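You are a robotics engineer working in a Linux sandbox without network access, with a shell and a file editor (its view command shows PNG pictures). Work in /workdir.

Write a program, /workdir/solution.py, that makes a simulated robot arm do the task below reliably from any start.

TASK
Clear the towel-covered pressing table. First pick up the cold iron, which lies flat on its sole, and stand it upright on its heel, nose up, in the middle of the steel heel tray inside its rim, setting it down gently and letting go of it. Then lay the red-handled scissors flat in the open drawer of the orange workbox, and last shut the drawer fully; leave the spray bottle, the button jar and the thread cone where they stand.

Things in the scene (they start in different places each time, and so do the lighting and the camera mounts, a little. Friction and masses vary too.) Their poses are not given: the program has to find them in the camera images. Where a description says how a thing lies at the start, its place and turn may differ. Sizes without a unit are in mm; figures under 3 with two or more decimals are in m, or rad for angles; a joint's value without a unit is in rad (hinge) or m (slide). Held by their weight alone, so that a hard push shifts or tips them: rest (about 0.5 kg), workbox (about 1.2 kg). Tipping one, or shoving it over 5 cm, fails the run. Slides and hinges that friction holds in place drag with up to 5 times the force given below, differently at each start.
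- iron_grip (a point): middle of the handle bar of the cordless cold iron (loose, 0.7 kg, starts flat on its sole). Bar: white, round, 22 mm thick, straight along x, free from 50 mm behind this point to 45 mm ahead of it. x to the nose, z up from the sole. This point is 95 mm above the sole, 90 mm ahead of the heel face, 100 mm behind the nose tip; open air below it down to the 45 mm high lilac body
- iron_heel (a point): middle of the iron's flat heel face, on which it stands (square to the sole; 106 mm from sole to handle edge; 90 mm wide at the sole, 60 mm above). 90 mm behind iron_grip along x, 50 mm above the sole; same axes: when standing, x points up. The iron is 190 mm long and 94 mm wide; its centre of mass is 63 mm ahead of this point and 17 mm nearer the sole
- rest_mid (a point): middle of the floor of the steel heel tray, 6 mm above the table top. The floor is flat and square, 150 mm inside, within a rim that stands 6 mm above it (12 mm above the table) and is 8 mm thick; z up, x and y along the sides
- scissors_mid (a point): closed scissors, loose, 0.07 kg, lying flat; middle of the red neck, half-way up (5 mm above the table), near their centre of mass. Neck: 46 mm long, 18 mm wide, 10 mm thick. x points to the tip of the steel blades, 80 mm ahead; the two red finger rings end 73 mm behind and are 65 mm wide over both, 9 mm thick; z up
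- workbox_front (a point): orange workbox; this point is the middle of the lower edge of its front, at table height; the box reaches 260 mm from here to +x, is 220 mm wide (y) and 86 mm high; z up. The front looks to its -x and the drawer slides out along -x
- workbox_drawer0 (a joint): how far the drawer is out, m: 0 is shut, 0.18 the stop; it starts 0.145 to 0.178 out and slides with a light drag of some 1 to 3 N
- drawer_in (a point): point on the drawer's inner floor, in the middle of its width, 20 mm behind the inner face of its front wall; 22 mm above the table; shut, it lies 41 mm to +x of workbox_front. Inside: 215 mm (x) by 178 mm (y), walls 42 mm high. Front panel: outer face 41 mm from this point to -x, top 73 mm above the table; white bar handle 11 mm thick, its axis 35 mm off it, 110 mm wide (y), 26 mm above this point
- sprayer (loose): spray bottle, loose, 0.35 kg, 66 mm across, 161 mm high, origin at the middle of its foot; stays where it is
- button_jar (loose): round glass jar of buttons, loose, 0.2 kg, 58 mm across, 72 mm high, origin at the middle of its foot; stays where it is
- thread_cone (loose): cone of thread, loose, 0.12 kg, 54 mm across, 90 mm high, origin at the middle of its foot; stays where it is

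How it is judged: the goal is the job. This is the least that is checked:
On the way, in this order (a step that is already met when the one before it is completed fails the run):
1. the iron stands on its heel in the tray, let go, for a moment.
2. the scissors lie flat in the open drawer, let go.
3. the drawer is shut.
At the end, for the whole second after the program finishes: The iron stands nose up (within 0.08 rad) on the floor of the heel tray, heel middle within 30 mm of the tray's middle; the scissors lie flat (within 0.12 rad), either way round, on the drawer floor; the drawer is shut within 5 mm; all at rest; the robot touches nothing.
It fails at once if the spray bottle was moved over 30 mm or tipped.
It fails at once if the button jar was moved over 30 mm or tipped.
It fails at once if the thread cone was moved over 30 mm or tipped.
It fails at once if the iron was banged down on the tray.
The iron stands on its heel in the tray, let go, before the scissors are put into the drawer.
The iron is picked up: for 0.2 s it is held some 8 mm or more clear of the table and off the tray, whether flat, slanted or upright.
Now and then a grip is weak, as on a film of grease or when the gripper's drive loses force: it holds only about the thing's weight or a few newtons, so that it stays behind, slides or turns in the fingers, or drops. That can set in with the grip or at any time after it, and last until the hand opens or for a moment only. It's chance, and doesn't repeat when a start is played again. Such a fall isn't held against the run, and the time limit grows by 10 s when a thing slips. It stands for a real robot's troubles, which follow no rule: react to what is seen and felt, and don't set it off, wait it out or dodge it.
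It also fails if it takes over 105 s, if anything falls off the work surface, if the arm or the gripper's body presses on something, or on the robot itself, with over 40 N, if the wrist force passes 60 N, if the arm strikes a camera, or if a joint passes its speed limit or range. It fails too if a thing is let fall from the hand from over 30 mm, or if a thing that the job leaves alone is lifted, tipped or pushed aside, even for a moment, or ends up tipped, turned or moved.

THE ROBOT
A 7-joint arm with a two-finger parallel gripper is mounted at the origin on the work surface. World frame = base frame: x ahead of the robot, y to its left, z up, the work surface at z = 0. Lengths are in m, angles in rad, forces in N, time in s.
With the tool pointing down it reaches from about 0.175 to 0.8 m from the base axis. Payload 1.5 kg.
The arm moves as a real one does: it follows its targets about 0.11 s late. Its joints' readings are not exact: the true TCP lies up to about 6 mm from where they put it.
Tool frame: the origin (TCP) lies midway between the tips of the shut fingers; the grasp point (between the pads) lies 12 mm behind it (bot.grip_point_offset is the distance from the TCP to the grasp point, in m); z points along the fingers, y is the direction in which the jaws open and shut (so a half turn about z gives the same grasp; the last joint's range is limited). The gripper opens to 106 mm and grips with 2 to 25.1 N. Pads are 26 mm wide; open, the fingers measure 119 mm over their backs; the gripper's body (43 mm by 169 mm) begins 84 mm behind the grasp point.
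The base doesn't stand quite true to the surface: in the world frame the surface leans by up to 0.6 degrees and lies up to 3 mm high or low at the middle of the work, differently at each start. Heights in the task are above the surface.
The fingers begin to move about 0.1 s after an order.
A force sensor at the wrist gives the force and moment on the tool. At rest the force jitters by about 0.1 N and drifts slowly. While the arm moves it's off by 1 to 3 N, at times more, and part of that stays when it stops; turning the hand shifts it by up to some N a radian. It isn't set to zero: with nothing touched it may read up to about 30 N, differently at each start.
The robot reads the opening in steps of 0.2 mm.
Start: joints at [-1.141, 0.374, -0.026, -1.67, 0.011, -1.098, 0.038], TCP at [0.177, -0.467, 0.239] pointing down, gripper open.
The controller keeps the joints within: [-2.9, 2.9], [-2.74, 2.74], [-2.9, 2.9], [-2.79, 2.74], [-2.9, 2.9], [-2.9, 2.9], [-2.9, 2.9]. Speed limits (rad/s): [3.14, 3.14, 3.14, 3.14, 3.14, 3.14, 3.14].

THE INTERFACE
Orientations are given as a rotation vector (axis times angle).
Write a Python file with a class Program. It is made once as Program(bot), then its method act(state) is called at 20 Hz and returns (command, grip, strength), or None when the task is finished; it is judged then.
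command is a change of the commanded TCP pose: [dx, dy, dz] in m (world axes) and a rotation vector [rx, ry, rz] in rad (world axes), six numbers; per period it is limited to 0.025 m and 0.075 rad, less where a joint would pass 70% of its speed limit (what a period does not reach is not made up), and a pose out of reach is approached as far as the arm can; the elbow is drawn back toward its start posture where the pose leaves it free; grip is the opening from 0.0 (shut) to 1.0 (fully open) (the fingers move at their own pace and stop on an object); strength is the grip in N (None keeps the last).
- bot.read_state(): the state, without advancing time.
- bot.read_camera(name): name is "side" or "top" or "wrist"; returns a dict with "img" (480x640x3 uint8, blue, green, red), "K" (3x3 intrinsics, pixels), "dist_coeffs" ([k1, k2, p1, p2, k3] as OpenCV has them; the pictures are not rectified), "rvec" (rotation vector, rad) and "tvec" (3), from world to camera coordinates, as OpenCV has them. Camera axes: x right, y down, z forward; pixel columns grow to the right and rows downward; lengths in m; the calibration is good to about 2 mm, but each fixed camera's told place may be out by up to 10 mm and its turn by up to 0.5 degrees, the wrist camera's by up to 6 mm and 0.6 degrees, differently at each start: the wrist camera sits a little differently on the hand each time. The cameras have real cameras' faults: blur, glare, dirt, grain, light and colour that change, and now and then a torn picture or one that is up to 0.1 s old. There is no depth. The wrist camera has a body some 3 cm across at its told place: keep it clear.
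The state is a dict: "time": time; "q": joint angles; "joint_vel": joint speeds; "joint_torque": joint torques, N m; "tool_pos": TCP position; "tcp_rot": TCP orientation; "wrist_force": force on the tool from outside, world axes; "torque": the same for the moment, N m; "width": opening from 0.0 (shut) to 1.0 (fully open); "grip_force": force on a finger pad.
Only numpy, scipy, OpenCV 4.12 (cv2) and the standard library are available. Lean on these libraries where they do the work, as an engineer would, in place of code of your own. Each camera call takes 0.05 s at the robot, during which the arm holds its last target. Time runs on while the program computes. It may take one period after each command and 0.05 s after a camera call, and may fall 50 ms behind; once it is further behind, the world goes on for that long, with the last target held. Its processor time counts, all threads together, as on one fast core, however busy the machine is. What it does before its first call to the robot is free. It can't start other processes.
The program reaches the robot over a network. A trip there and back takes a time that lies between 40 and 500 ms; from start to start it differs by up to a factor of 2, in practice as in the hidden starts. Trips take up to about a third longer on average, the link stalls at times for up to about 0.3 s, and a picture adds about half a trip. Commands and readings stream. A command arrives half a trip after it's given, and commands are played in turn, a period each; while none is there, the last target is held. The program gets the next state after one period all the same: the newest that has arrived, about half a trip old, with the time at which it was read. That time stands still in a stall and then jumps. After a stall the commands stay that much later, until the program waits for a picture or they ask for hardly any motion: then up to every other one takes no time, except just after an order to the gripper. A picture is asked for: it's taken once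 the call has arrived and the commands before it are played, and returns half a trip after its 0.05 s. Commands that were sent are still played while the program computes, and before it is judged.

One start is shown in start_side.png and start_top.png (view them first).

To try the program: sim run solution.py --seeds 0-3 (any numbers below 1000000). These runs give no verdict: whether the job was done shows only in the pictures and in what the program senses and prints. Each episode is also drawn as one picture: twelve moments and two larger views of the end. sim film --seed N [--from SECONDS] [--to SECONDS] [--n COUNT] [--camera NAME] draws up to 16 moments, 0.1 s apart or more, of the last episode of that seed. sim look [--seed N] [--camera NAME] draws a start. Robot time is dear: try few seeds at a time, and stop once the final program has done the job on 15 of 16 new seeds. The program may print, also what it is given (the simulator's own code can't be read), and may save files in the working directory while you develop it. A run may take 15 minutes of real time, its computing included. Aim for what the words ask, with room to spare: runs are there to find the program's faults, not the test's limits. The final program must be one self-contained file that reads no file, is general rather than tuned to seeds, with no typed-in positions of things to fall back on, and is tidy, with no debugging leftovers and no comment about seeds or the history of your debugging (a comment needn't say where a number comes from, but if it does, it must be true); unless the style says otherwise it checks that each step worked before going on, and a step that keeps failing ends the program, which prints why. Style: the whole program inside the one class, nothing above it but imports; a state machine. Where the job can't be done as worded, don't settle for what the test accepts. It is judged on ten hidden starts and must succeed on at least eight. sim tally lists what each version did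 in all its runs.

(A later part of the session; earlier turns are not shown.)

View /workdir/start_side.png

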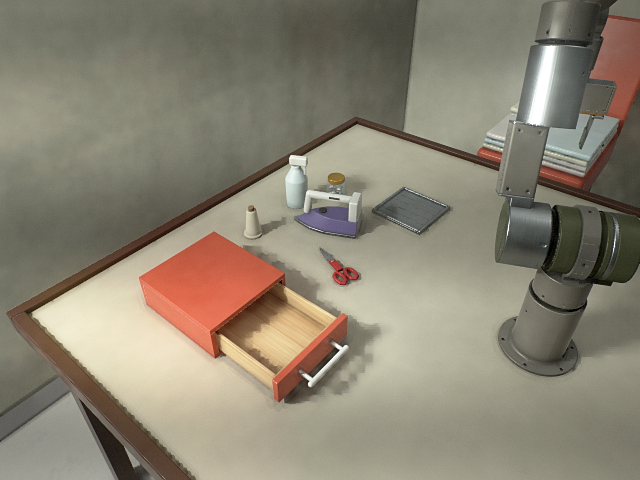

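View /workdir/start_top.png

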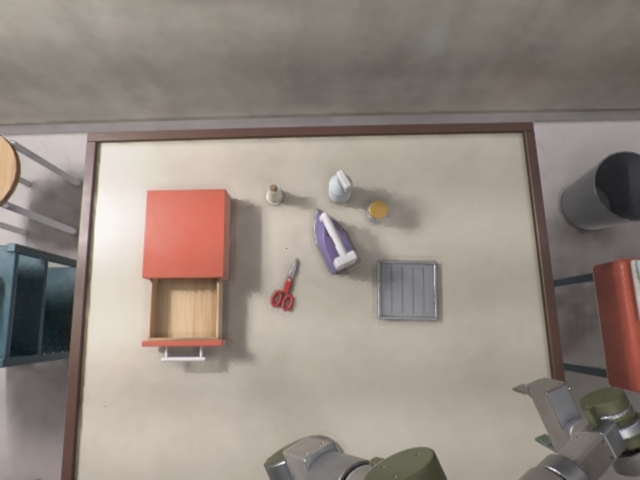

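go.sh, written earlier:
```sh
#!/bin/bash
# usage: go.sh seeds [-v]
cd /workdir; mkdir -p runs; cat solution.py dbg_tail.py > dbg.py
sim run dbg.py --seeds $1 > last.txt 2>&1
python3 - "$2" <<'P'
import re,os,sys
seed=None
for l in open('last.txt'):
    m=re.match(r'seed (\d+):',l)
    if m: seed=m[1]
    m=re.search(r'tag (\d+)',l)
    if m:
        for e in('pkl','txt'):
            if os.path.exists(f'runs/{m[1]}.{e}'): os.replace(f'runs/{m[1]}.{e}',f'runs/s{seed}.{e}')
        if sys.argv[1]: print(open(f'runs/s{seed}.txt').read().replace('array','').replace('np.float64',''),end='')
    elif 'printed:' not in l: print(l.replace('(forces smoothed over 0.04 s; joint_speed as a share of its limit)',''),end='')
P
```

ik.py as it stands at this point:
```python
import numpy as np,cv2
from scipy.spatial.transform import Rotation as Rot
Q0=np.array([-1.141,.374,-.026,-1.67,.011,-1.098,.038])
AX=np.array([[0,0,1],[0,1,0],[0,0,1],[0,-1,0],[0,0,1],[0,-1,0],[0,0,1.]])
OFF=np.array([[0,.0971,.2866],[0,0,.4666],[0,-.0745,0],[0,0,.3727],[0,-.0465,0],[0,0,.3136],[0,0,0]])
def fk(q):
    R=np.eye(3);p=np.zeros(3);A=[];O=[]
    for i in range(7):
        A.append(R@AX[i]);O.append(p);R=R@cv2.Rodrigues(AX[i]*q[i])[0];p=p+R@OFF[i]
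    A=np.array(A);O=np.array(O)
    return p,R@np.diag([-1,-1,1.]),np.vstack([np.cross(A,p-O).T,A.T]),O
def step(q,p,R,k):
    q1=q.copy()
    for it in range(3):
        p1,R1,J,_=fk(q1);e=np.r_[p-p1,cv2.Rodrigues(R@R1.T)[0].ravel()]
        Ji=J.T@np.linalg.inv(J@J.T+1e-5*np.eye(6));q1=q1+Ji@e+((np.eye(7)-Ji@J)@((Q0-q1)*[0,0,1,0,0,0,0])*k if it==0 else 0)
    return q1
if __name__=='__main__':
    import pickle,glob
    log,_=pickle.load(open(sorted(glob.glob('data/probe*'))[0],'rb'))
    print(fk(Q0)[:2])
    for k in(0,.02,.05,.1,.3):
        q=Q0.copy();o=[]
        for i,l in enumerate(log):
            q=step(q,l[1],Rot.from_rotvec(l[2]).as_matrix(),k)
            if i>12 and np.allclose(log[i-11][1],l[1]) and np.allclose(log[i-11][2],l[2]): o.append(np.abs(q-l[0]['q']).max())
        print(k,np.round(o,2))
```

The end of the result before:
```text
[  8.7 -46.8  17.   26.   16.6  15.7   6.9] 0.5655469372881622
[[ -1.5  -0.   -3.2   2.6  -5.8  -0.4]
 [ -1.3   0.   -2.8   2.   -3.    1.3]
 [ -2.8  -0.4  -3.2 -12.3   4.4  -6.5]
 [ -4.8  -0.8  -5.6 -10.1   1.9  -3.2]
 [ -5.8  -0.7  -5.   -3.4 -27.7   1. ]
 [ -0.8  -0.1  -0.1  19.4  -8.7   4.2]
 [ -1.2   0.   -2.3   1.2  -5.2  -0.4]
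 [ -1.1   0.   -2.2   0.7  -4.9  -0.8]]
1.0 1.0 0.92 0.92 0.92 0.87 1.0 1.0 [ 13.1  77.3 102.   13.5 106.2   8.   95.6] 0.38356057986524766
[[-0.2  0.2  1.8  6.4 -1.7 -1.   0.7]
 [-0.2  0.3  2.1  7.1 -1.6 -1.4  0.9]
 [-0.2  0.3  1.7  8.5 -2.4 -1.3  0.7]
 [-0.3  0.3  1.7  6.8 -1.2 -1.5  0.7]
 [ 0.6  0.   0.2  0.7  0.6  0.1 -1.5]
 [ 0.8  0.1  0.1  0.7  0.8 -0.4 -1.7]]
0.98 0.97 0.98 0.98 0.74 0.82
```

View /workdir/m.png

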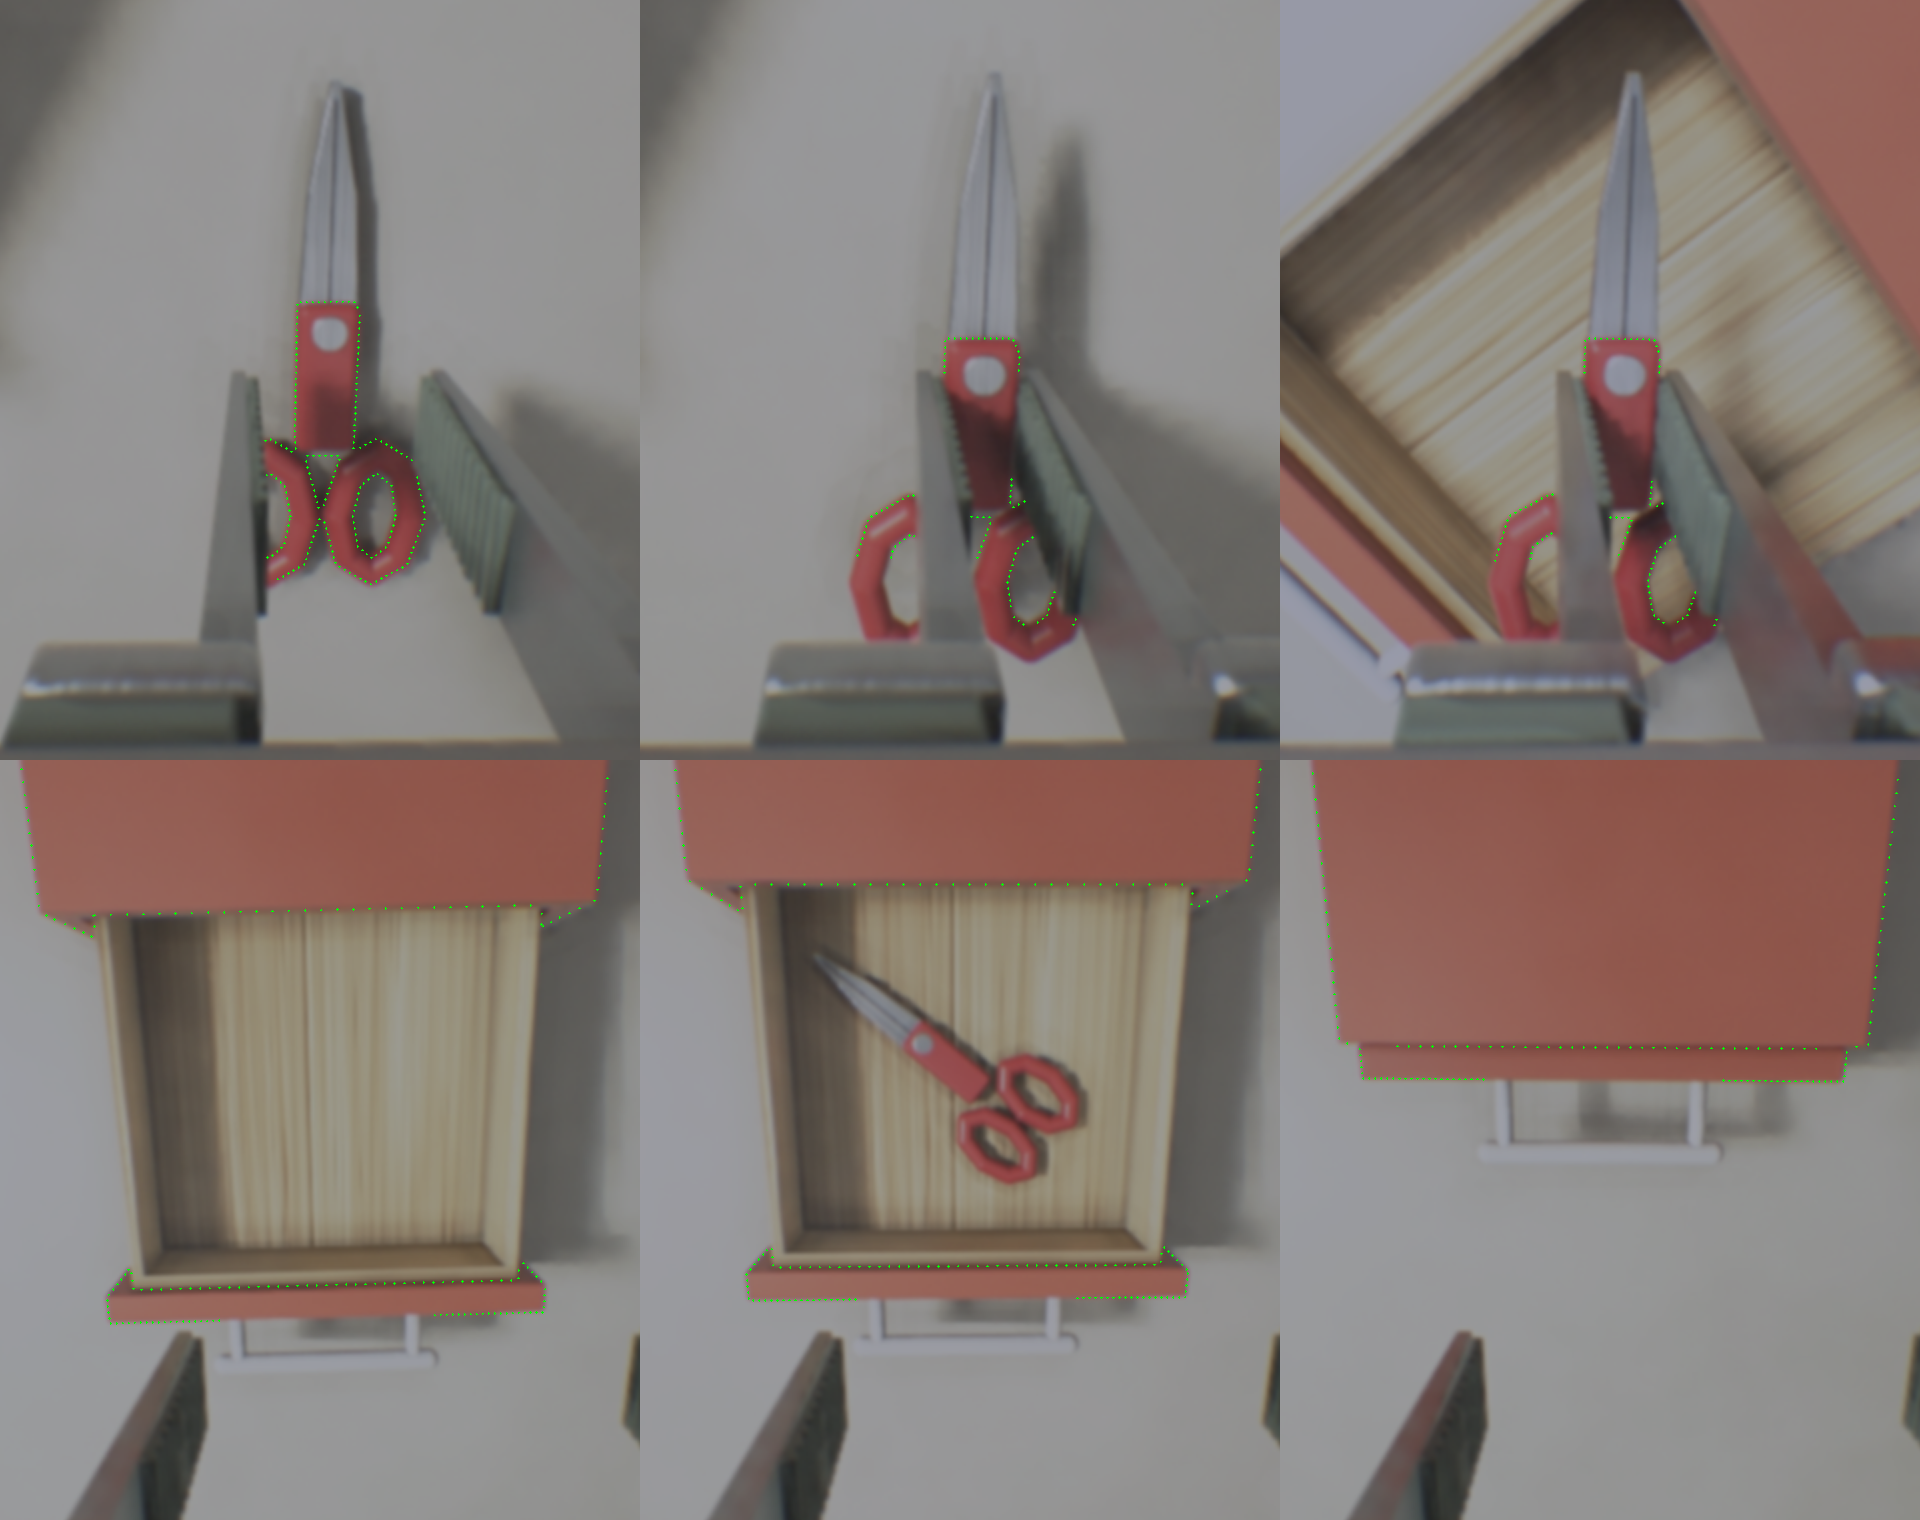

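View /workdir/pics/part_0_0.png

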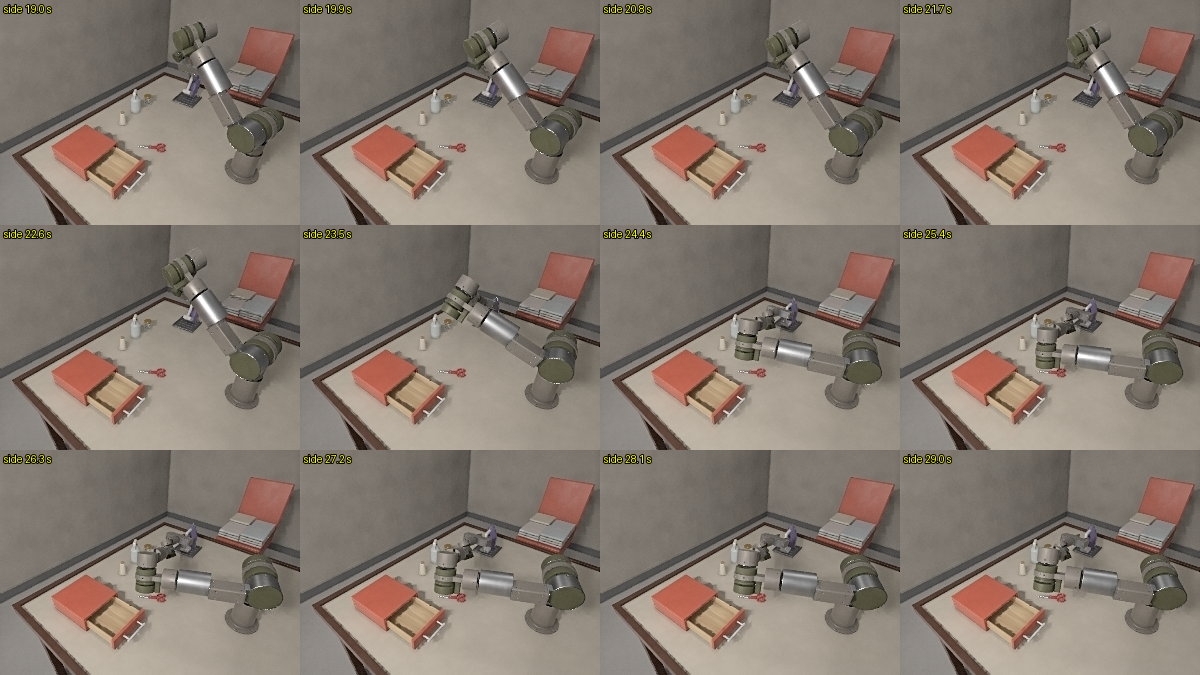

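```bash
cd /workdir; cat > ik4.py <<'E'
from ik import *
import pickle
np.set_printoptions(precision=2,suppress=True,linewidth=170)
d=pickle.load(open('data/run1.pkl','rb'));L=d['log']
for k in(.03,):
  q=Q0.copy()
  for i,l in enumerate(L):
    st=l[0];q=step(q,st['tool_pos'],Rot.from_rotvec(st['tcp_rot']).as_matrix(),k)
    if 17<st['time']<35 and i%14==0: print('%.1f'%st['time'],st['q'],q-st['q'],'elbow',fk(st['q'])[3][2])
def hand(x,lean):
    R=Rot.from_euler('ZY',(x[3],x[4])).as_matrix();p=x[:3]+R@[.122,0,.095];R=R@Rot.from_euler('y',lean).as_matrix()@np.diag([1,-1,-1.]);return p+R[:,2]*(.019-x[5]),R
def go(q,a,b,n,lean):
    v=0;Z=[];Q=[]
    for u in np.linspace(0,1,n):
        u=min(1,u*1.25);u=u*u*(3-2*u);x=np.array(a)*(1-u)+np.array(b)*u;q2=step(q,*hand(x,lean),.03);v=max(v,np.abs(q2-q).max()*20);q=q2;Z.append(fk(q)[3][2]);Q.append(q)
    Z=np.array(Z);return q,v,Z[Z[:,2].argmin()],np.abs(Q).max(0)
for lean in(.45,.15):
  for t in[(.42,-.24),(.44,-.4),(.5,-.3),(.5,-.45),(.58,-.3),(.66,-.21),(.62,-.42)]:
    o=[]
    for h in(.3,0,-.3,-.6,-.9,-1.2,-1.4,-1.6,-1.8,-2):
        m=[.44,0,.03,0,-.75,0];q,*_=go(Q0,[.15,-.4,.2,-1.2,-lean,0],m,50,lean)
        g=[t[0]+.052*np.cos(h),t[1]+.052*np.sin(h),.006,h,-.75,0];q,*_=go(q,m,g,80,lean)
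        e=g[:4]+[-1.571,0];q,v,z,mx=go(q,g,e,110,lean);q,v2,z2,mx2=go(q,e,e[:5]+[.07],30,lean)
        mx=np.maximum(mx,mx2);o.append('%.1f:z%.2f v%.1f q4 %.1f q7 %.1f|'%(h,min(z[2],z2[2]),max(v,v2),mx[3],mx[6]))
    print(lean,t,'\n  ',*o[:5],'\n  ',*o[5:])
E
OMP_NUM_THREADS=1 python3 ik4.py
```

```text
17.1 [-0.46  0.88 -0.24 -1.16 -0.07 -0.92  0.94] [ 0.01  0.01 -0.02  0.01  0.02 -0.   -0.01] elbow [ 0.36 -0.07  0.59]
18.2 [-0.48  0.86 -0.19 -1.18 -0.13 -0.92  0.97] [ 0.02  0.01 -0.04  0.01  0.04 -0.   -0.03] elbow [ 0.36 -0.08  0.59]
18.9 [-0.34  0.85 -0.3  -1.33 -0.22 -0.73  1.13] [ 0.02  0.01 -0.03  0.01  0.04  0.   -0.03] elbow [ 0.36 -0.03  0.6 ]
19.6 [-0.12  0.91 -0.52 -1.48 -0.33 -0.53  1.38] [ 0.01  0.01 -0.01  0.01  0.03  0.   -0.02] elbow [0.38 0.05 0.57]
20.6 [-0.14  0.91 -0.49 -1.47 -0.36 -0.53  1.39] [-0. -0.  0. -0. -0. -0.  0.] elbow [0.38 0.04 0.57]
21.3 [-0.19  0.92 -0.46 -1.43 -0.39 -0.55  1.38] [-0.01 -0.01  0.02 -0.01 -0.04 -0.    0.03] elbow [0.38 0.02 0.57]
22.0 [-0.2   0.91 -0.45 -1.44 -0.41 -0.55  1.39] [-0.02 -0.02  0.04 -0.01 -0.07 -0.01  0.05] elbow [0.38 0.02 0.57]
22.7 [-0.11  0.95 -0.54 -1.48 -0.44 -0.49  1.49] [-0.03 -0.03  0.06 -0.02 -0.11 -0.01  0.08] elbow [0.39 0.05 0.56]
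23.4 [ 0.13  1.15 -0.82 -1.58 -0.47 -0.34  1.76] [-0.03 -0.05  0.07 -0.03 -0.2  -0.02  0.15] elbow [0.41 0.15 0.48]
24.1 [ 0.31  1.42 -1.03 -1.62 -0.43 -0.26  1.97] [-0.02 -0.06  0.06 -0.03 -0.29 -0.02  0.23] elbow [0.41 0.23 0.36]
24.7 [ 0.41  1.64 -1.14 -1.63 -0.38 -0.27  2.13] [-0.02 -0.08  0.08 -0.04 -0.35 -0.03  0.28] elbow [0.39 0.28 0.26]
25.5 [ 0.41  1.63 -1.14 -1.64 -0.41 -0.27  2.16] [-0.02 -0.1   0.09 -0.04 -0.38 -0.04  0.31] elbow [0.39 0.28 0.26]
26.1 [ 0.41  1.63 -1.14 -1.64 -0.44 -0.28  2.18] [-0.03 -0.11  0.11 -0.04 -0.43 -0.06  0.34] elbow [0.39 0.28 0.26]
26.9 [ 0.41  1.62 -1.13 -1.64 -0.46 -0.28  2.2 ] [-0.04 -0.14  0.13 -0.05 -0.49 -0.08  0.38] elbow [0.39 0.27 0.26]
27.5 [ 0.53  1.54 -1.08 -1.69 -0.48 -0.39  2.2 ] [-0.07 -0.19  0.19 -0.06 -0.49 -0.14  0.36] elbow [0.35 0.32 0.3 ]
28.3 [ 0.53  1.52 -1.06 -1.69 -0.53 -0.41  2.24] [-0.09 -0.21  0.23 -0.06 -0.52 -0.18  0.37] elbow [0.35 0.32 0.31]
29.6 [ 0.53  1.5  -1.04 -1.7  -0.59 -0.42  2.29] [-0.11 -0.24  0.28 -0.06 -0.54 -0.23  0.37] elbow [0.35 0.32 0.32]
30.1 [ 0.53  1.38 -1.05 -1.72 -0.65 -0.46  2.24] [-0.14 -0.28  0.34 -0.07 -0.55 -0.28  0.36] elbow [0.35 0.31 0.38]
31.0 [ 0.52  1.3  -1.04 -1.72 -0.71 -0.5   2.23] [-0.18 -0.31  0.41 -0.08 -0.54 -0.33  0.33] elbow [0.34 0.31 0.41]
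31.7 [ 0.79  0.96 -0.9  -1.92 -0.77 -0.54  1.98] [-0.28 -0.29  0.46 -0.09 -0.45 -0.32  0.3 ] elbow [0.2  0.34 0.55]
32.4 [ 0.94  0.5  -0.49 -1.9  -0.55 -0.86  1.46] [-0.34 -0.14  0.45 -0.1  -0.23 -0.11  0.19] elbow [0.05 0.24 0.7 ]
33.1 [ 0.82  0.44 -0.07 -1.64 -0.17 -1.08  0.94] [-0.25 -0.07  0.34 -0.09 -0.14 -0.02  0.13] elbow [0.06 0.21 0.71]
34.4 [ 0.76  0.5   0.07 -1.48 -0.03 -1.16  0.78] [-0.17 -0.04  0.25 -0.07 -0.12  0.    0.1 ] elbow [0.1  0.22 0.7 ]
0.45 (0.42, -0.24) 
   0.3:z0.64 v0.9 q4 2.2 q7 2.9| 0.0:z0.63 v2.1 q4 2.5 q7 3.2| -0.3:z0.61 v1.0 q4 3.0 q7 0.5| -0.6:z0.53 v0.8 q4 2.9 q7 0.4| -0.9:z0.46 v0.6 q4 2.5 q7 0.9| 
   -1.2:z0.30 v0.6 q4 2.3 q7 1.7| -1.4:z0.35 v0.5 q4 2.2 q7 2.3| -1.6:z0.51 v0.5 q4 2.1 q7 2.8| -1.8:z0.55 v0.4 q4 2.0 q7 2.7| -2.0:z0.55 v0.4 q4 1.9 q7 2.7|
0.45 (0.44, -0.4) 
   0.3:z0.60 v0.5 q4 1.8 q7 2.5| 0.0:z0.63 v0.9 q4 2.1 q7 2.7| -0.3:z0.58 v1.2 q4 2.7 q7 1.3| -0.6:z0.64 v0.6 q4 2.7 q7 0.3| -0.9:z0.59 v0.6 q4 2.5 q7 0.4| 
   -1.2:z0.40 v0.5 q4 2.2 q7 1.0| -1.4:z0.31 v0.5 q4 2.1 q7 1.6| -1.6:z0.34 v0.5 q4 1.9 q7 2.2| -1.8:z0.47 v0.4 q4 1.8 q7 2.6| -2.0:z0.51 v0.4 q4 1.7 q7 2.5|
0.45 (0.5, -0.3) 
   0.3:z0.62 v0.8 q4 2.0 q7 2.7| 0.0:z0.50 v1.2 q4 2.6 q7 1.8| -0.3:z0.65 v0.7 q4 2.7 q7 0.5| -0.6:z0.61 v0.6 q4 2.6 q7 0.2| -0.9:z0.48 v0.5 q4 2.3 q7 0.8| 
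   -1.2:z0.31 v0.5 q4 2.1 q7 1.6| -1.4:z0.34 v0.5 q4 2.0 q7 2.2| -1.6:z0.48 v0.5 q4 1.9 q7 2.6| -1.8:z0.52 v0.4 q4 1.7 q7 2.5| -2.0:z0.51 v0.3 q4 1.6 q7 2.5|
0.45 (0.5, -0.45) 
   0.3:z0.58 v0.5 q4 1.6 q7 2.3| 0.0:z0.61 v0.8 q4 1.9 q7 2.6| -0.3:z0.57 v1.0 q4 2.5 q7 1.2| -0.6:z0.62 v0.6 q4 2.5 q7 0.3| -0.9:z0.58 v0.6 q4 2.3 q7 0.4| 
   -1.2:z0.37 v0.5 q4 2.0 q7 1.1| -1.4:z0.31 v0.5 q4 1.9 q7 1.7| -1.6:z0.37 v0.5 q4 1.8 q7 2.3| -1.8:z0.47 v0.4 q4 1.6 q7 2.4| -2.0:z0.48 v0.3 q4 1.4 q7 2.4|
0.45 (0.58, -0.3) 
   0.3:z0.61 v0.7 q4 1.9 q7 2.6| 0.0:z0.55 v1.0 q4 2.5 q7 1.3| -0.3:z0.64 v0.6 q4 2.5 q7 0.4| -0.6:z0.60 v0.6 q4 2.4 q7 0.3| -0.9:z0.40 v0.5 q4 2.1 q7 1.0| 
   -1.2:z0.31 v0.5 q4 1.9 q7 1.8| -1.4:z0.41 v0.5 q4 1.8 q7 2.5| -1.6:z0.49 v0.4 q4 1.6 q7 2.5| -1.8:z0.49 v0.3 q4 1.4 q7 2.4| -2.0:z0.46 v0.2 q4 1.3 q7 2.4|
0.45 (0.66, -0.21) 
   0.3:z0.51 v0.7 q4 2.2 q7 2.0| 0.0:z0.61 v0.7 q4 2.4 q7 0.7| -0.3:z0.61 v0.6 q4 2.4 q7 0.1| -0.6:z0.49 v0.6 q4 2.1 q7 0.7| -0.9:z0.31 v0.6 q4 1.9 q7 1.5| 
   -1.2:z0.40 v0.5 q4 1.7 q7 2.5| -1.4:z0.48 v0.4 q4 1.6 q7 2.4| -1.6:z0.47 v0.3 q4 1.3 q7 2.3| -1.8:z0.44 v0.2 q4 1.2 q7 2.3| -2.0:z0.36 v0.4 q4 1.1 q7 2.2|
0.45 (0.62, -0.42) 
   0.3:z0.57 v0.5 q4 1.5 q7 2.3| 0.0:z0.51 v0.7 q4 2.0 q7 2.3| -0.3:z0.57 v0.7 q4 2.3 q7 0.8| -0.6:z0.56 v0.6 q4 2.2 q7 0.1| -0.9:z0.46 v0.6 q4 2.0 q7 0.7| 
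   -1.2:z0.31 v0.5 q4 1.8 q7 1.6| -1.4:z0.36 v0.5 q4 1.6 q7 2.3| -1.6:z0.44 v0.4 q4 1.5 q7 2.3| -1.8:z0.45 v0.3 q4 1.2 q7 2.3| -2.0:z0.41 v0.2 q4 1.0 q7 2.2|
0.15 (0.42, -0.24) 
   0.3:z0.54 v0.4 q4 2.4 q7 0.9| 0.0:z0.50 v0.5 q4 2.6 q7 1.0| -0.3:z0.28 v1.2 q4 2.9 q7 1.0| -0.6:z0.23 v0.8 q4 2.8 q7 0.8| -0.9:z0.38 v0.5 q4 2.5 q7 0.9| 
   -1.2:z0.12 v0.4 q4 2.2 q7 1.6| -1.4:z0.16 v0.4 q4 2.1 q7 2.1| -1.6:z0.26 v0.3 q4 2.0 q7 2.5| -1.8:z0.38 v0.3 q4 1.9 q7 2.7| -2.0:z0.42 v0.3 q4 1.8 q7 2.7|
0.15 (0.44, -0.4) 
   0.3:z0.53 v0.4 q4 2.0 q7 1.1| 0.0:z0.55 v0.6 q4 2.2 q7 1.2| -0.3:z0.53 v0.8 q4 2.5 q7 1.4| -0.6:z0.46 v1.0 q4 2.6 q7 1.1| -0.9:z0.45 v0.5 q4 2.5 q7 1.0| 
   -1.2:z0.23 v0.5 q4 2.2 q7 1.2| -1.4:z0.11 v0.4 q4 2.0 q7 1.7| -1.6:z0.17 v0.4 q4 1.9 q7 2.3| -1.8:z0.32 v0.4 q4 1.7 q7 2.7| -2.0:z0.40 v0.3 q4 1.6 q7 2.6|
0.15 (0.5, -0.3) 
   0.3:z0.55 v0.5 q4 2.2 q7 1.2| 0.0:z0.54 v0.7 q4 2.5 q7 1.3| -0.3:z0.47 v1.6 q4 2.7 q7 1.5| -0.6:z0.44 v0.6 q4 2.6 q7 0.9| -0.9:z0.35 v0.5 q4 2.3 q7 1.0| 
   -1.2:z0.11 v0.4 q4 2.0 q7 1.7| -1.4:z0.16 v0.4 q4 1.9 q7 2.3| -1.6:z0.31 v0.4 q4 1.8 q7 2.7| -1.8:z0.40 v0.3 q4 1.6 q7 2.6| -2.0:z0.42 v0.3 q4 1.5 q7 2.6|
0.15 (0.5, -0.45) 
   0.3:z0.51 v0.4 q4 1.8 q7 1.3| 0.0:z0.54 v0.6 q4 2.1 q7 1.4| -0.3:z0.54 v1.2 q4 2.3 q7 1.7| -0.6:z0.52 v1.0 q4 2.5 q7 0.8| -0.9:z0.44 v0.8 q4 2.3 q7 1.1| 
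   -1.2:z0.17 v0.6 q4 2.0 q7 1.3| -1.4:z0.11 v0.5 q4 1.9 q7 1.9| -1.6:z0.21 v0.4 q4 1.8 q7 2.6| -1.8:z0.37 v0.4 q4 1.6 q7 2.7| -2.0:z0.40 v0.3 q4 1.4 q7 2.5|
0.15 (0.58, -0.3) 
   0.3:z0.54 v0.6 q4 2.1 q7 1.4| 0.0:z0.55 v1.2 q4 2.4 q7 1.6| -0.3:z0.52 v0.8 q4 2.5 q7 0.7| -0.6:z0.46 v0.7 q4 2.4 q7 1.0| -0.9:z0.23 v0.6 q4 2.1 q7 1.2| 
   -1.2:z0.12 v0.5 q4 1.9 q7 2.0| -1.4:z0.25 v0.4 q4 1.8 q7 2.7| -1.6:z0.39 v0.4 q4 1.6 q7 2.6| -1.8:z0.41 v0.3 q4 1.4 q7 2.5| -2.0:z0.38 v0.2 q4 1.3 q7 2.4|
0.15 (0.66, -0.21) 
   0.3:z0.55 v1.0 q4 2.2 q7 1.7| 0.0:z0.55 v0.6 q4 2.4 q7 0.4| -0.3:z0.50 v0.7 q4 2.4 q7 0.8| -0.6:z0.35 v0.7 q4 2.2 q7 1.1| -0.9:z0.11 v0.6 q4 1.9 q7 1.7| 
   -1.2:z0.27 v0.5 q4 1.7 q7 2.7| -1.4:z0.39 v0.4 q4 1.5 q7 2.6| -1.6:z0.40 v0.3 q4 1.3 q7 2.5| -1.8:z0.37 v0.2 q4 1.2 q7 2.3| -2.0:z0.20 v8.8 q4 1.1 q7 2.2|
0.15 (0.62, -0.42) 
   0.3:z0.51 v0.5 q4 1.7 q7 1.5| 0.0:z0.54 v1.0 q4 2.0 q7 1.8| -0.3:z0.39 v1.9 q4 2.3 q7 2.6| -0.6:z0.50 v0.8 q4 2.2 q7 0.8| -0.9:z0.30 v0.8 q4 2.0 q7 1.2| 
   -1.2:z0.10 v0.7 q4 1.7 q7 1.9| -1.4:z0.22 v0.5 q4 1.7 q7 2.8| -1.6:z0.38 v0.4 q4 1.5 q7 2.6| -1.8:z0.38 v0.3 q4 1.2 q7 2.4| -2.0:z0.34 v0.2 q4 1.0 q7 2.3|
```

```bash
cd /workdir; cat > exp_tail.py <<'E'

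Base2=Program
class Program(Base2):
    depths=[0.008,0.014,0.025]
    def measure_tray(s):
        s.BAR_DEPTH=s.depths[0]
        return "grip_iron"
        yield
    def lift_iron(s):
        yield from s.carry(s.route.lift, 0.12, 0.6)
        s.held=s.measure_held_iron()
        T=s.route.lift[-1]; yaw=s.iron_angles(T)[0]; e=s.apply(T,s.HEEL_EDGE)
        for p in(-1.3,-.3):
            yield from s.carry([s.iron_at(e+(0,0,.015),yaw,p)],.15,.8)
            h=s.measure_held("iron",(0,0,-s.BAR_DEPTH),np.r_[0,np.arange(-6,7)*.15])
            if h is not None: s.held=h
            s.note('  want',p,'got %.2f'%s.iron_angles(s.tool()@s.held)[1],'depth %.1f'%(1000*(s.held[2,3]-s.held[0,3]*s.held[2,0]/s.held[0,0])))
        s.depths=s.depths[1:]
        if not s.depths: 
            yield from s.put_iron_back(); return 'done'
        r=yield from s.put_iron_back()
        s.BAR_DEPTH=s.depths[0]
        return r
E
sed 's/cat solution.py dbg_tail.py/cat solution.py dbg_tail.py exp_tail.py/' go.sh > goexp.sh; bash goexp.sh 22 -v
```

```text
seed 22: ran (81.63 s, 1.99 s of it while the program computed)
  peaks : {'wrist_N': 17.1, 'joint_speed': 0.65}
0.0 calibrate
0.3 grip_iron
7.0  measure iron [0.95, 0.97] (([516.2, 123.9,  96.3]), ([ 0.099, -0.007]), (0.0))
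7.0  plan heading -1.50 trayyaw 0.05 lean 0.45 z 0.029 clear [107, 48, 77, 68, 62, 130] [([ 0.7 , -0.15]), ([0.71, 0.03]), ([0.75, 0.14])]
10.9 lift_iron
13.0  held iron [0.96] (([-26.3,  -0.1,   5.2]), ([ 0.005,  0.439, -0.002])) gap 21.5
16.1  held iron [0.96] (([-33.2,  -0.1,  -5.5]), ([ 0.006,  0.108, -0.005])) gap 21.5
16.1   want -1.3 got -0.97 depth -9.1
18.4  held iron [0.95] (([-31.8,   0.1,   2.1]), ([ 0.007,  0.29 , -0.003])) gap 21.5
18.4   want -0.3 got -0.48 depth -7.4
20.1  held iron [0.97] (([-32.1,  -0. ,   1.5]), ([ 0.006,  0.285, -0.003])) gap 21.5
23.7  touch True [456.8 118.2 144.7] dF [2.4 0.3 6.9]
30.1 grip_iron
32.2  measure iron [0.9, 0.9] (([511.6, 124. ,  95.2]), ([ 0.101, -0.009]), (0.0))
32.2  plan heading -1.50 trayyaw 0.05 lean 0.45 z 0.027 clear [109, 50, 73, 68, 62, 130] [([ 0.7 , -0.15]), ([0.71, 0.03]), ([0.75, 0.14])]
36.0 lift_iron
38.2  held iron [0.97] (([-27.,  -0.,  -2.]), ([ 0.005,  0.435, -0.004])) gap 21.5
41.3  held iron [0.96] (([-33.4,  -0.1, -12.9]), ([ 0.005,  0.103, -0.006])) gap 21.5
41.3   want -1.3 got -0.97 depth -16.3
43.7  held iron [0.95] (([-32.3,   0. ,  -4.7]), ([ 0.006,  0.292, -0.003])) gap 21.5
43.7   want -0.3 got -0.49 depth -14.5
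45.2  held iron [0.95] (([-32.4,  -0. ,  -5.3]), ([ 0.005,  0.282, -0.003])) gap 21.5
48.6  touch True [456.4 118.7 138.7] dF [2.6 0.3 7.2]
55.2 grip_iron
57.2  measure iron [0.89, 0.91] (([505.9, 124. ,  95.6]), ([ 0.102, -0.007]), (0.0))
57.2  plan heading -1.50 trayyaw 0.05 lean 0.45 z 0.028 clear [112, 55, 69, 65, 62, 129] [([ 0.7 , -0.15]), ([0.71, 0.03]), ([0.75, 0.14])]
61.1 lift_iron
63.2  held iron [0.98] (([-27.1,  -0.2, -12.5]), ([0.004, 0.441, 0.   ])) gap 21.0
66.3  held iron [0.96] (([-30.1,  -0.2, -21.8]), ([ 0.005,  0.12 , -0.006])) gap 21.0
66.3   want -1.3 got -0.98 depth -25.4
68.6  held iron [0.96] (([-29.9,  -0. , -15. ]), ([ 0.008,  0.325, -0.003])) gap 21.0
68.6   want -0.3 got -0.50 depth -25.1
70.3  held iron [0.95] (([-30. ,  -0.1, -16.2]), ([ 0.006,  0.293, -0.003])) gap 21.0
73.7  touch True [452.5 118.6 127.2] dF [1.8 0.7 7.9]
80.1 done
    Done after 80.1 s.
seed 22 drawn, picture: /workdir/pics/film_29_22.png
1 run
```

```bash
cd /workdir; sed -i 's/@((Q0-q1)\*\[0,0,1,0,0,0,0\])\*k/@(np.clip(Q0-q1,-.4,.4)*[0,0,1,0,0,0,0])*k/' ik.py; sed -i 's/for lean in(.45,.15)/for lean in(.5,.65)/; s/,h,-.75,0\]/,h,-.9,0]/; s/i%14==0/i%40==0/' ik4.py; OMP_NUM_THREADS=1 python3 ik4.py
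```

```text
18.7 [-0.4   0.85 -0.25 -1.28 -0.19 -0.8   1.07] [ 0.02  0.01 -0.03  0.01  0.04 -0.   -0.03] elbow [ 0.36 -0.05  0.6 ]
21.1 [-0.19  0.92 -0.47 -1.43 -0.38 -0.55  1.37] [-0.   -0.    0.   -0.   -0.01 -0.    0.  ] elbow [0.38 0.03 0.57]
23.1 [ 0.03  1.05 -0.7  -1.54 -0.47 -0.4   1.64] [-0.02 -0.03  0.05 -0.02 -0.12 -0.01  0.09] elbow [0.4  0.11 0.52]
25.1 [ 0.41  1.64 -1.14 -1.63 -0.4  -0.27  2.15] [-0.01 -0.05  0.04 -0.02 -0.2  -0.01  0.17] elbow [0.39 0.28 0.26]
26.9 [ 0.41  1.62 -1.13 -1.65 -0.46 -0.28  2.2 ] [-0.01 -0.05  0.05 -0.02 -0.2  -0.02  0.16] elbow [0.39 0.28 0.26]
29.7 [ 0.53  1.49 -1.04 -1.7  -0.6  -0.42  2.3 ] [-0.01 -0.04  0.04 -0.01 -0.12 -0.03  0.09] elbow [0.35 0.32 0.32]
31.7 [ 0.79  0.96 -0.9  -1.92 -0.77 -0.54  1.98] [-0.02 -0.04  0.05 -0.01 -0.08 -0.04  0.06] elbow [0.2  0.34 0.55]
33.7 [ 0.76  0.5   0.07 -1.49 -0.04 -1.16  0.78] [-0.05 -0.01  0.07 -0.02 -0.03  0.    0.03] elbow [0.1  0.22 0.7 ]
0.5 (0.42, -0.24) 
   0.3:z0.65 v0.7 q4 2.2 q7 2.8| 0.0:z0.65 v1.5 q4 2.5 q7 3.2| -0.3:z0.64 v0.9 q4 3.0 q7 0.5| -0.6:z0.59 v0.6 q4 2.9 q7 0.3| -0.9:z0.46 v0.5 q4 2.5 q7 0.9| 
   -1.2:z0.33 v0.5 q4 2.3 q7 1.7| -1.4:z0.37 v0.4 q4 2.2 q7 2.2| -1.6:z0.52 v0.4 q4 2.1 q7 2.7| -1.8:z0.57 v0.3 q4 2.0 q7 2.7| -2.0:z0.56 v0.3 q4 1.9 q7 2.7|
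0.5 (0.44, -0.4) 
   0.3:z0.61 v0.4 q4 1.8 q7 2.5| 0.0:z0.64 v0.7 q4 2.1 q7 2.7| -0.3:z0.57 v1.1 q4 2.7 q7 1.3| -0.6:z0.65 v0.5 q4 2.7 q7 0.3| -0.9:z0.60 v0.5 q4 2.5 q7 0.4| 
   -1.2:z0.41 v0.4 q4 2.2 q7 1.1| -1.4:z0.34 v0.4 q4 2.1 q7 1.6| -1.6:z0.37 v0.4 q4 1.9 q7 2.1| -1.8:z0.48 v0.4 q4 1.8 q7 2.5| -2.0:z0.52 v0.3 q4 1.7 q7 2.5|
0.5 (0.5, -0.3) 
   0.3:z0.63 v0.6 q4 2.0 q7 2.6| 0.0:z0.51 v1.1 q4 2.6 q7 1.8| -0.3:z0.66 v0.6 q4 2.7 q7 0.5| -0.6:z0.63 v0.5 q4 2.6 q7 0.2| -0.9:z0.47 v0.4 q4 2.3 q7 0.9| 
   -1.2:z0.33 v0.4 q4 2.1 q7 1.7| -1.4:z0.37 v0.4 q4 2.0 q7 2.2| -1.6:z0.49 v0.4 q4 1.9 q7 2.5| -1.8:z0.53 v0.3 q4 1.7 q7 2.5| -2.0:z0.52 v0.2 q4 1.6 q7 2.5|
0.5 (0.5, -0.45) 
   0.3:z0.59 v0.4 q4 1.6 q7 2.3| 0.0:z0.62 v0.6 q4 1.9 q7 2.5| -0.3:z0.58 v0.8 q4 2.5 q7 1.2| -0.6:z0.65 v0.5 q4 2.4 q7 0.3| -0.9:z0.59 v0.5 q4 2.3 q7 0.4| 
   -1.2:z0.39 v0.4 q4 2.0 q7 1.1| -1.4:z0.34 v0.4 q4 1.9 q7 1.7| -1.6:z0.39 v0.4 q4 1.8 q7 2.2| -1.8:z0.48 v0.3 q4 1.6 q7 2.4| -2.0:z0.49 v0.3 q4 1.4 q7 2.4|
0.5 (0.58, -0.3) 
   0.3:z0.62 v0.6 q4 1.9 q7 2.5| 0.0:z0.56 v0.8 q4 2.5 q7 1.3| -0.3:z0.65 v0.5 q4 2.5 q7 0.3| -0.6:z0.61 v0.5 q4 2.4 q7 0.4| -0.9:z0.41 v0.5 q4 2.1 q7 1.1| 
   -1.2:z0.34 v0.4 q4 1.9 q7 1.9| -1.4:z0.43 v0.4 q4 1.8 q7 2.3| -1.6:z0.50 v0.3 q4 1.6 q7 2.4| -1.8:z0.50 v0.3 q4 1.4 q7 2.4| -2.0:z0.48 v0.2 q4 1.3 q7 2.4|
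0.5 (0.66, -0.21) 
   0.3:z0.54 v0.6 q4 2.2 q7 1.9| 0.0:z0.64 v0.5 q4 2.5 q7 0.7| -0.3:z0.63 v0.5 q4 2.3 q7 0.1| -0.6:z0.49 v0.5 q4 2.1 q7 0.8| -0.9:z0.34 v0.5 q4 1.9 q7 1.6| 
   -1.2:z0.43 v0.4 q4 1.7 q7 2.3| -1.4:z0.50 v0.3 q4 1.6 q7 2.4| -1.6:z0.49 v0.3 q4 1.3 q7 2.3| -1.8:z0.46 v0.2 q4 1.2 q7 2.3| -2.0:z0.38 v0.3 q4 1.1 q7 2.2|
0.5 (0.62, -0.42) 
   0.3:z0.58 v0.4 q4 1.5 q7 2.2| 0.0:z0.55 v0.6 q4 2.0 q7 2.0| -0.3:z0.60 v0.5 q4 2.3 q7 0.8| -0.6:z0.60 v0.5 q4 2.2 q7 0.1| -0.9:z0.47 v0.5 q4 2.0 q7 0.8| 
   -1.2:z0.34 v0.4 q4 1.8 q7 1.6| -1.4:z0.39 v0.4 q4 1.6 q7 2.1| -1.6:z0.46 v0.4 q4 1.5 q7 2.3| -1.8:z0.46 v0.3 q4 1.2 q7 2.2| -2.0:z0.43 v0.2 q4 1.0 q7 2.2|
0.65 (0.42, -0.24) 
   0.3:z0.68 v0.7 q4 2.2 q7 2.7| 0.0:z0.68 v1.5 q4 2.4 q7 3.0| -0.3:z0.70 v1.2 q4 2.9 q7 0.6| -0.6:z0.66 v0.5 q4 2.7 q7 0.2| -0.9:z0.53 v0.5 q4 2.5 q7 0.9| 
   -1.2:z0.43 v0.5 q4 2.3 q7 1.6| -1.4:z0.46 v0.5 q4 2.2 q7 2.1| -1.6:z0.55 v0.4 q4 2.1 q7 2.5| -1.8:z0.59 v0.4 q4 2.0 q7 2.6| -2.0:z0.59 v0.3 q4 1.9 q7 2.6|
0.65 (0.44, -0.4) 
   0.3:z0.64 v0.4 q4 1.8 q7 2.3| 0.0:z0.66 v0.7 q4 2.1 q7 2.5| -0.3:z0.63 v1.1 q4 2.6 q7 1.4| -0.6:z0.67 v0.5 q4 2.6 q7 0.4| -0.9:z0.64 v0.5 q4 2.4 q7 0.4| 
   -1.2:z0.49 v0.4 q4 2.2 q7 1.0| -1.4:z0.44 v0.4 q4 2.1 q7 1.5| -1.6:z0.46 v0.4 q4 1.9 q7 2.0| -1.8:z0.52 v0.4 q4 1.8 q7 2.3| -2.0:z0.55 v0.3 q4 1.7 q7 2.4|
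0.65 (0.5, -0.3) 
   0.3:z0.66 v0.6 q4 2.0 q7 2.4| 0.0:z0.58 v1.0 q4 2.5 q7 2.0| -0.3:z0.67 v0.7 q4 2.7 q7 0.6| -0.6:z0.66 v0.5 q4 2.5 q7 0.2| -0.9:z0.54 v0.4 q4 2.3 q7 0.8| 
   -1.2:z0.43 v0.4 q4 2.1 q7 1.6| -1.4:z0.46 v0.4 q4 2.0 q7 2.0| -1.6:z0.53 v0.4 q4 1.8 q7 2.3| -1.8:z0.56 v0.3 q4 1.7 q7 2.4| -2.0:z0.55 v0.3 q4 1.6 q7 2.4|
0.65 (0.5, -0.45) 
   0.3:z0.61 v0.4 q4 1.6 q7 2.1| 0.0:z0.63 v0.6 q4 1.9 q7 2.2| -0.3:z0.63 v0.8 q4 2.4 q7 1.3| -0.6:z0.63 v0.5 q4 2.4 q7 0.4| -0.9:z0.62 v0.5 q4 2.2 q7 0.4| 
   -1.2:z0.47 v0.4 q4 2.0 q7 1.1| -1.4:z0.44 v0.4 q4 1.9 q7 1.6| -1.6:z0.47 v0.4 q4 1.7 q7 2.0| -1.8:z0.51 v0.3 q4 1.6 q7 2.2| -2.0:z0.52 v0.3 q4 1.4 q7 2.2|
0.65 (0.58, -0.3) 
   0.3:z0.64 v0.6 q4 1.9 q7 2.3| 0.0:z0.62 v0.8 q4 2.4 q7 1.4| -0.3:z0.64 v0.5 q4 2.4 q7 0.4| -0.6:z0.63 v0.5 q4 2.3 q7 0.3| -0.9:z0.49 v0.4 q4 2.1 q7 1.0| 
   -1.2:z0.44 v0.4 q4 1.9 q7 1.7| -1.4:z0.49 v0.4 q4 1.8 q7 2.1| -1.6:z0.53 v0.3 q4 1.6 q7 2.3| -1.8:z0.53 v0.3 q4 1.4 q7 2.3| -2.0:z0.50 v0.2 q4 1.3 q7 2.3|
0.65 (0.66, -0.21) 
   0.3:z0.62 v0.6 q4 2.1 q7 2.1| 0.0:z0.62 v0.6 q4 2.4 q7 0.8| -0.3:z0.62 v0.5 q4 2.3 q7 0.1| -0.6:z0.54 v0.5 q4 2.0 q7 0.7| -0.9:z0.44 v0.4 q4 1.9 q7 1.5| 
   -1.2:z0.49 v0.4 q4 1.7 q7 2.1| -1.4:z0.52 v0.3 q4 1.5 q7 2.2| -1.6:z0.51 v0.3 q4 1.3 q7 2.2| -1.8:z0.48 v0.2 q4 1.2 q7 2.2| -2.0:z0.43 v0.3 q4 1.1 q7 2.2|
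0.65 (0.62, -0.42) 
   0.3:z0.58 v0.4 q4 1.5 q7 2.0| 0.0:z0.58 v0.5 q4 1.9 q7 2.0| -0.3:z0.57 v0.5 q4 2.2 q7 0.8| -0.6:z0.57 v0.5 q4 2.1 q7 0.1| -0.9:z0.52 v0.5 q4 1.9 q7 0.7| 
   -1.2:z0.44 v0.4 q4 1.7 q7 1.5| -1.4:z0.46 v0.4 q4 1.6 q7 1.9| -1.6:z0.49 v0.3 q4 1.5 q7 2.1| -1.8:z0.49 v0.3 q4 1.2 q7 2.1| -2.0:z0.45 v0.2 q4 1.0 q7 2.1|
```

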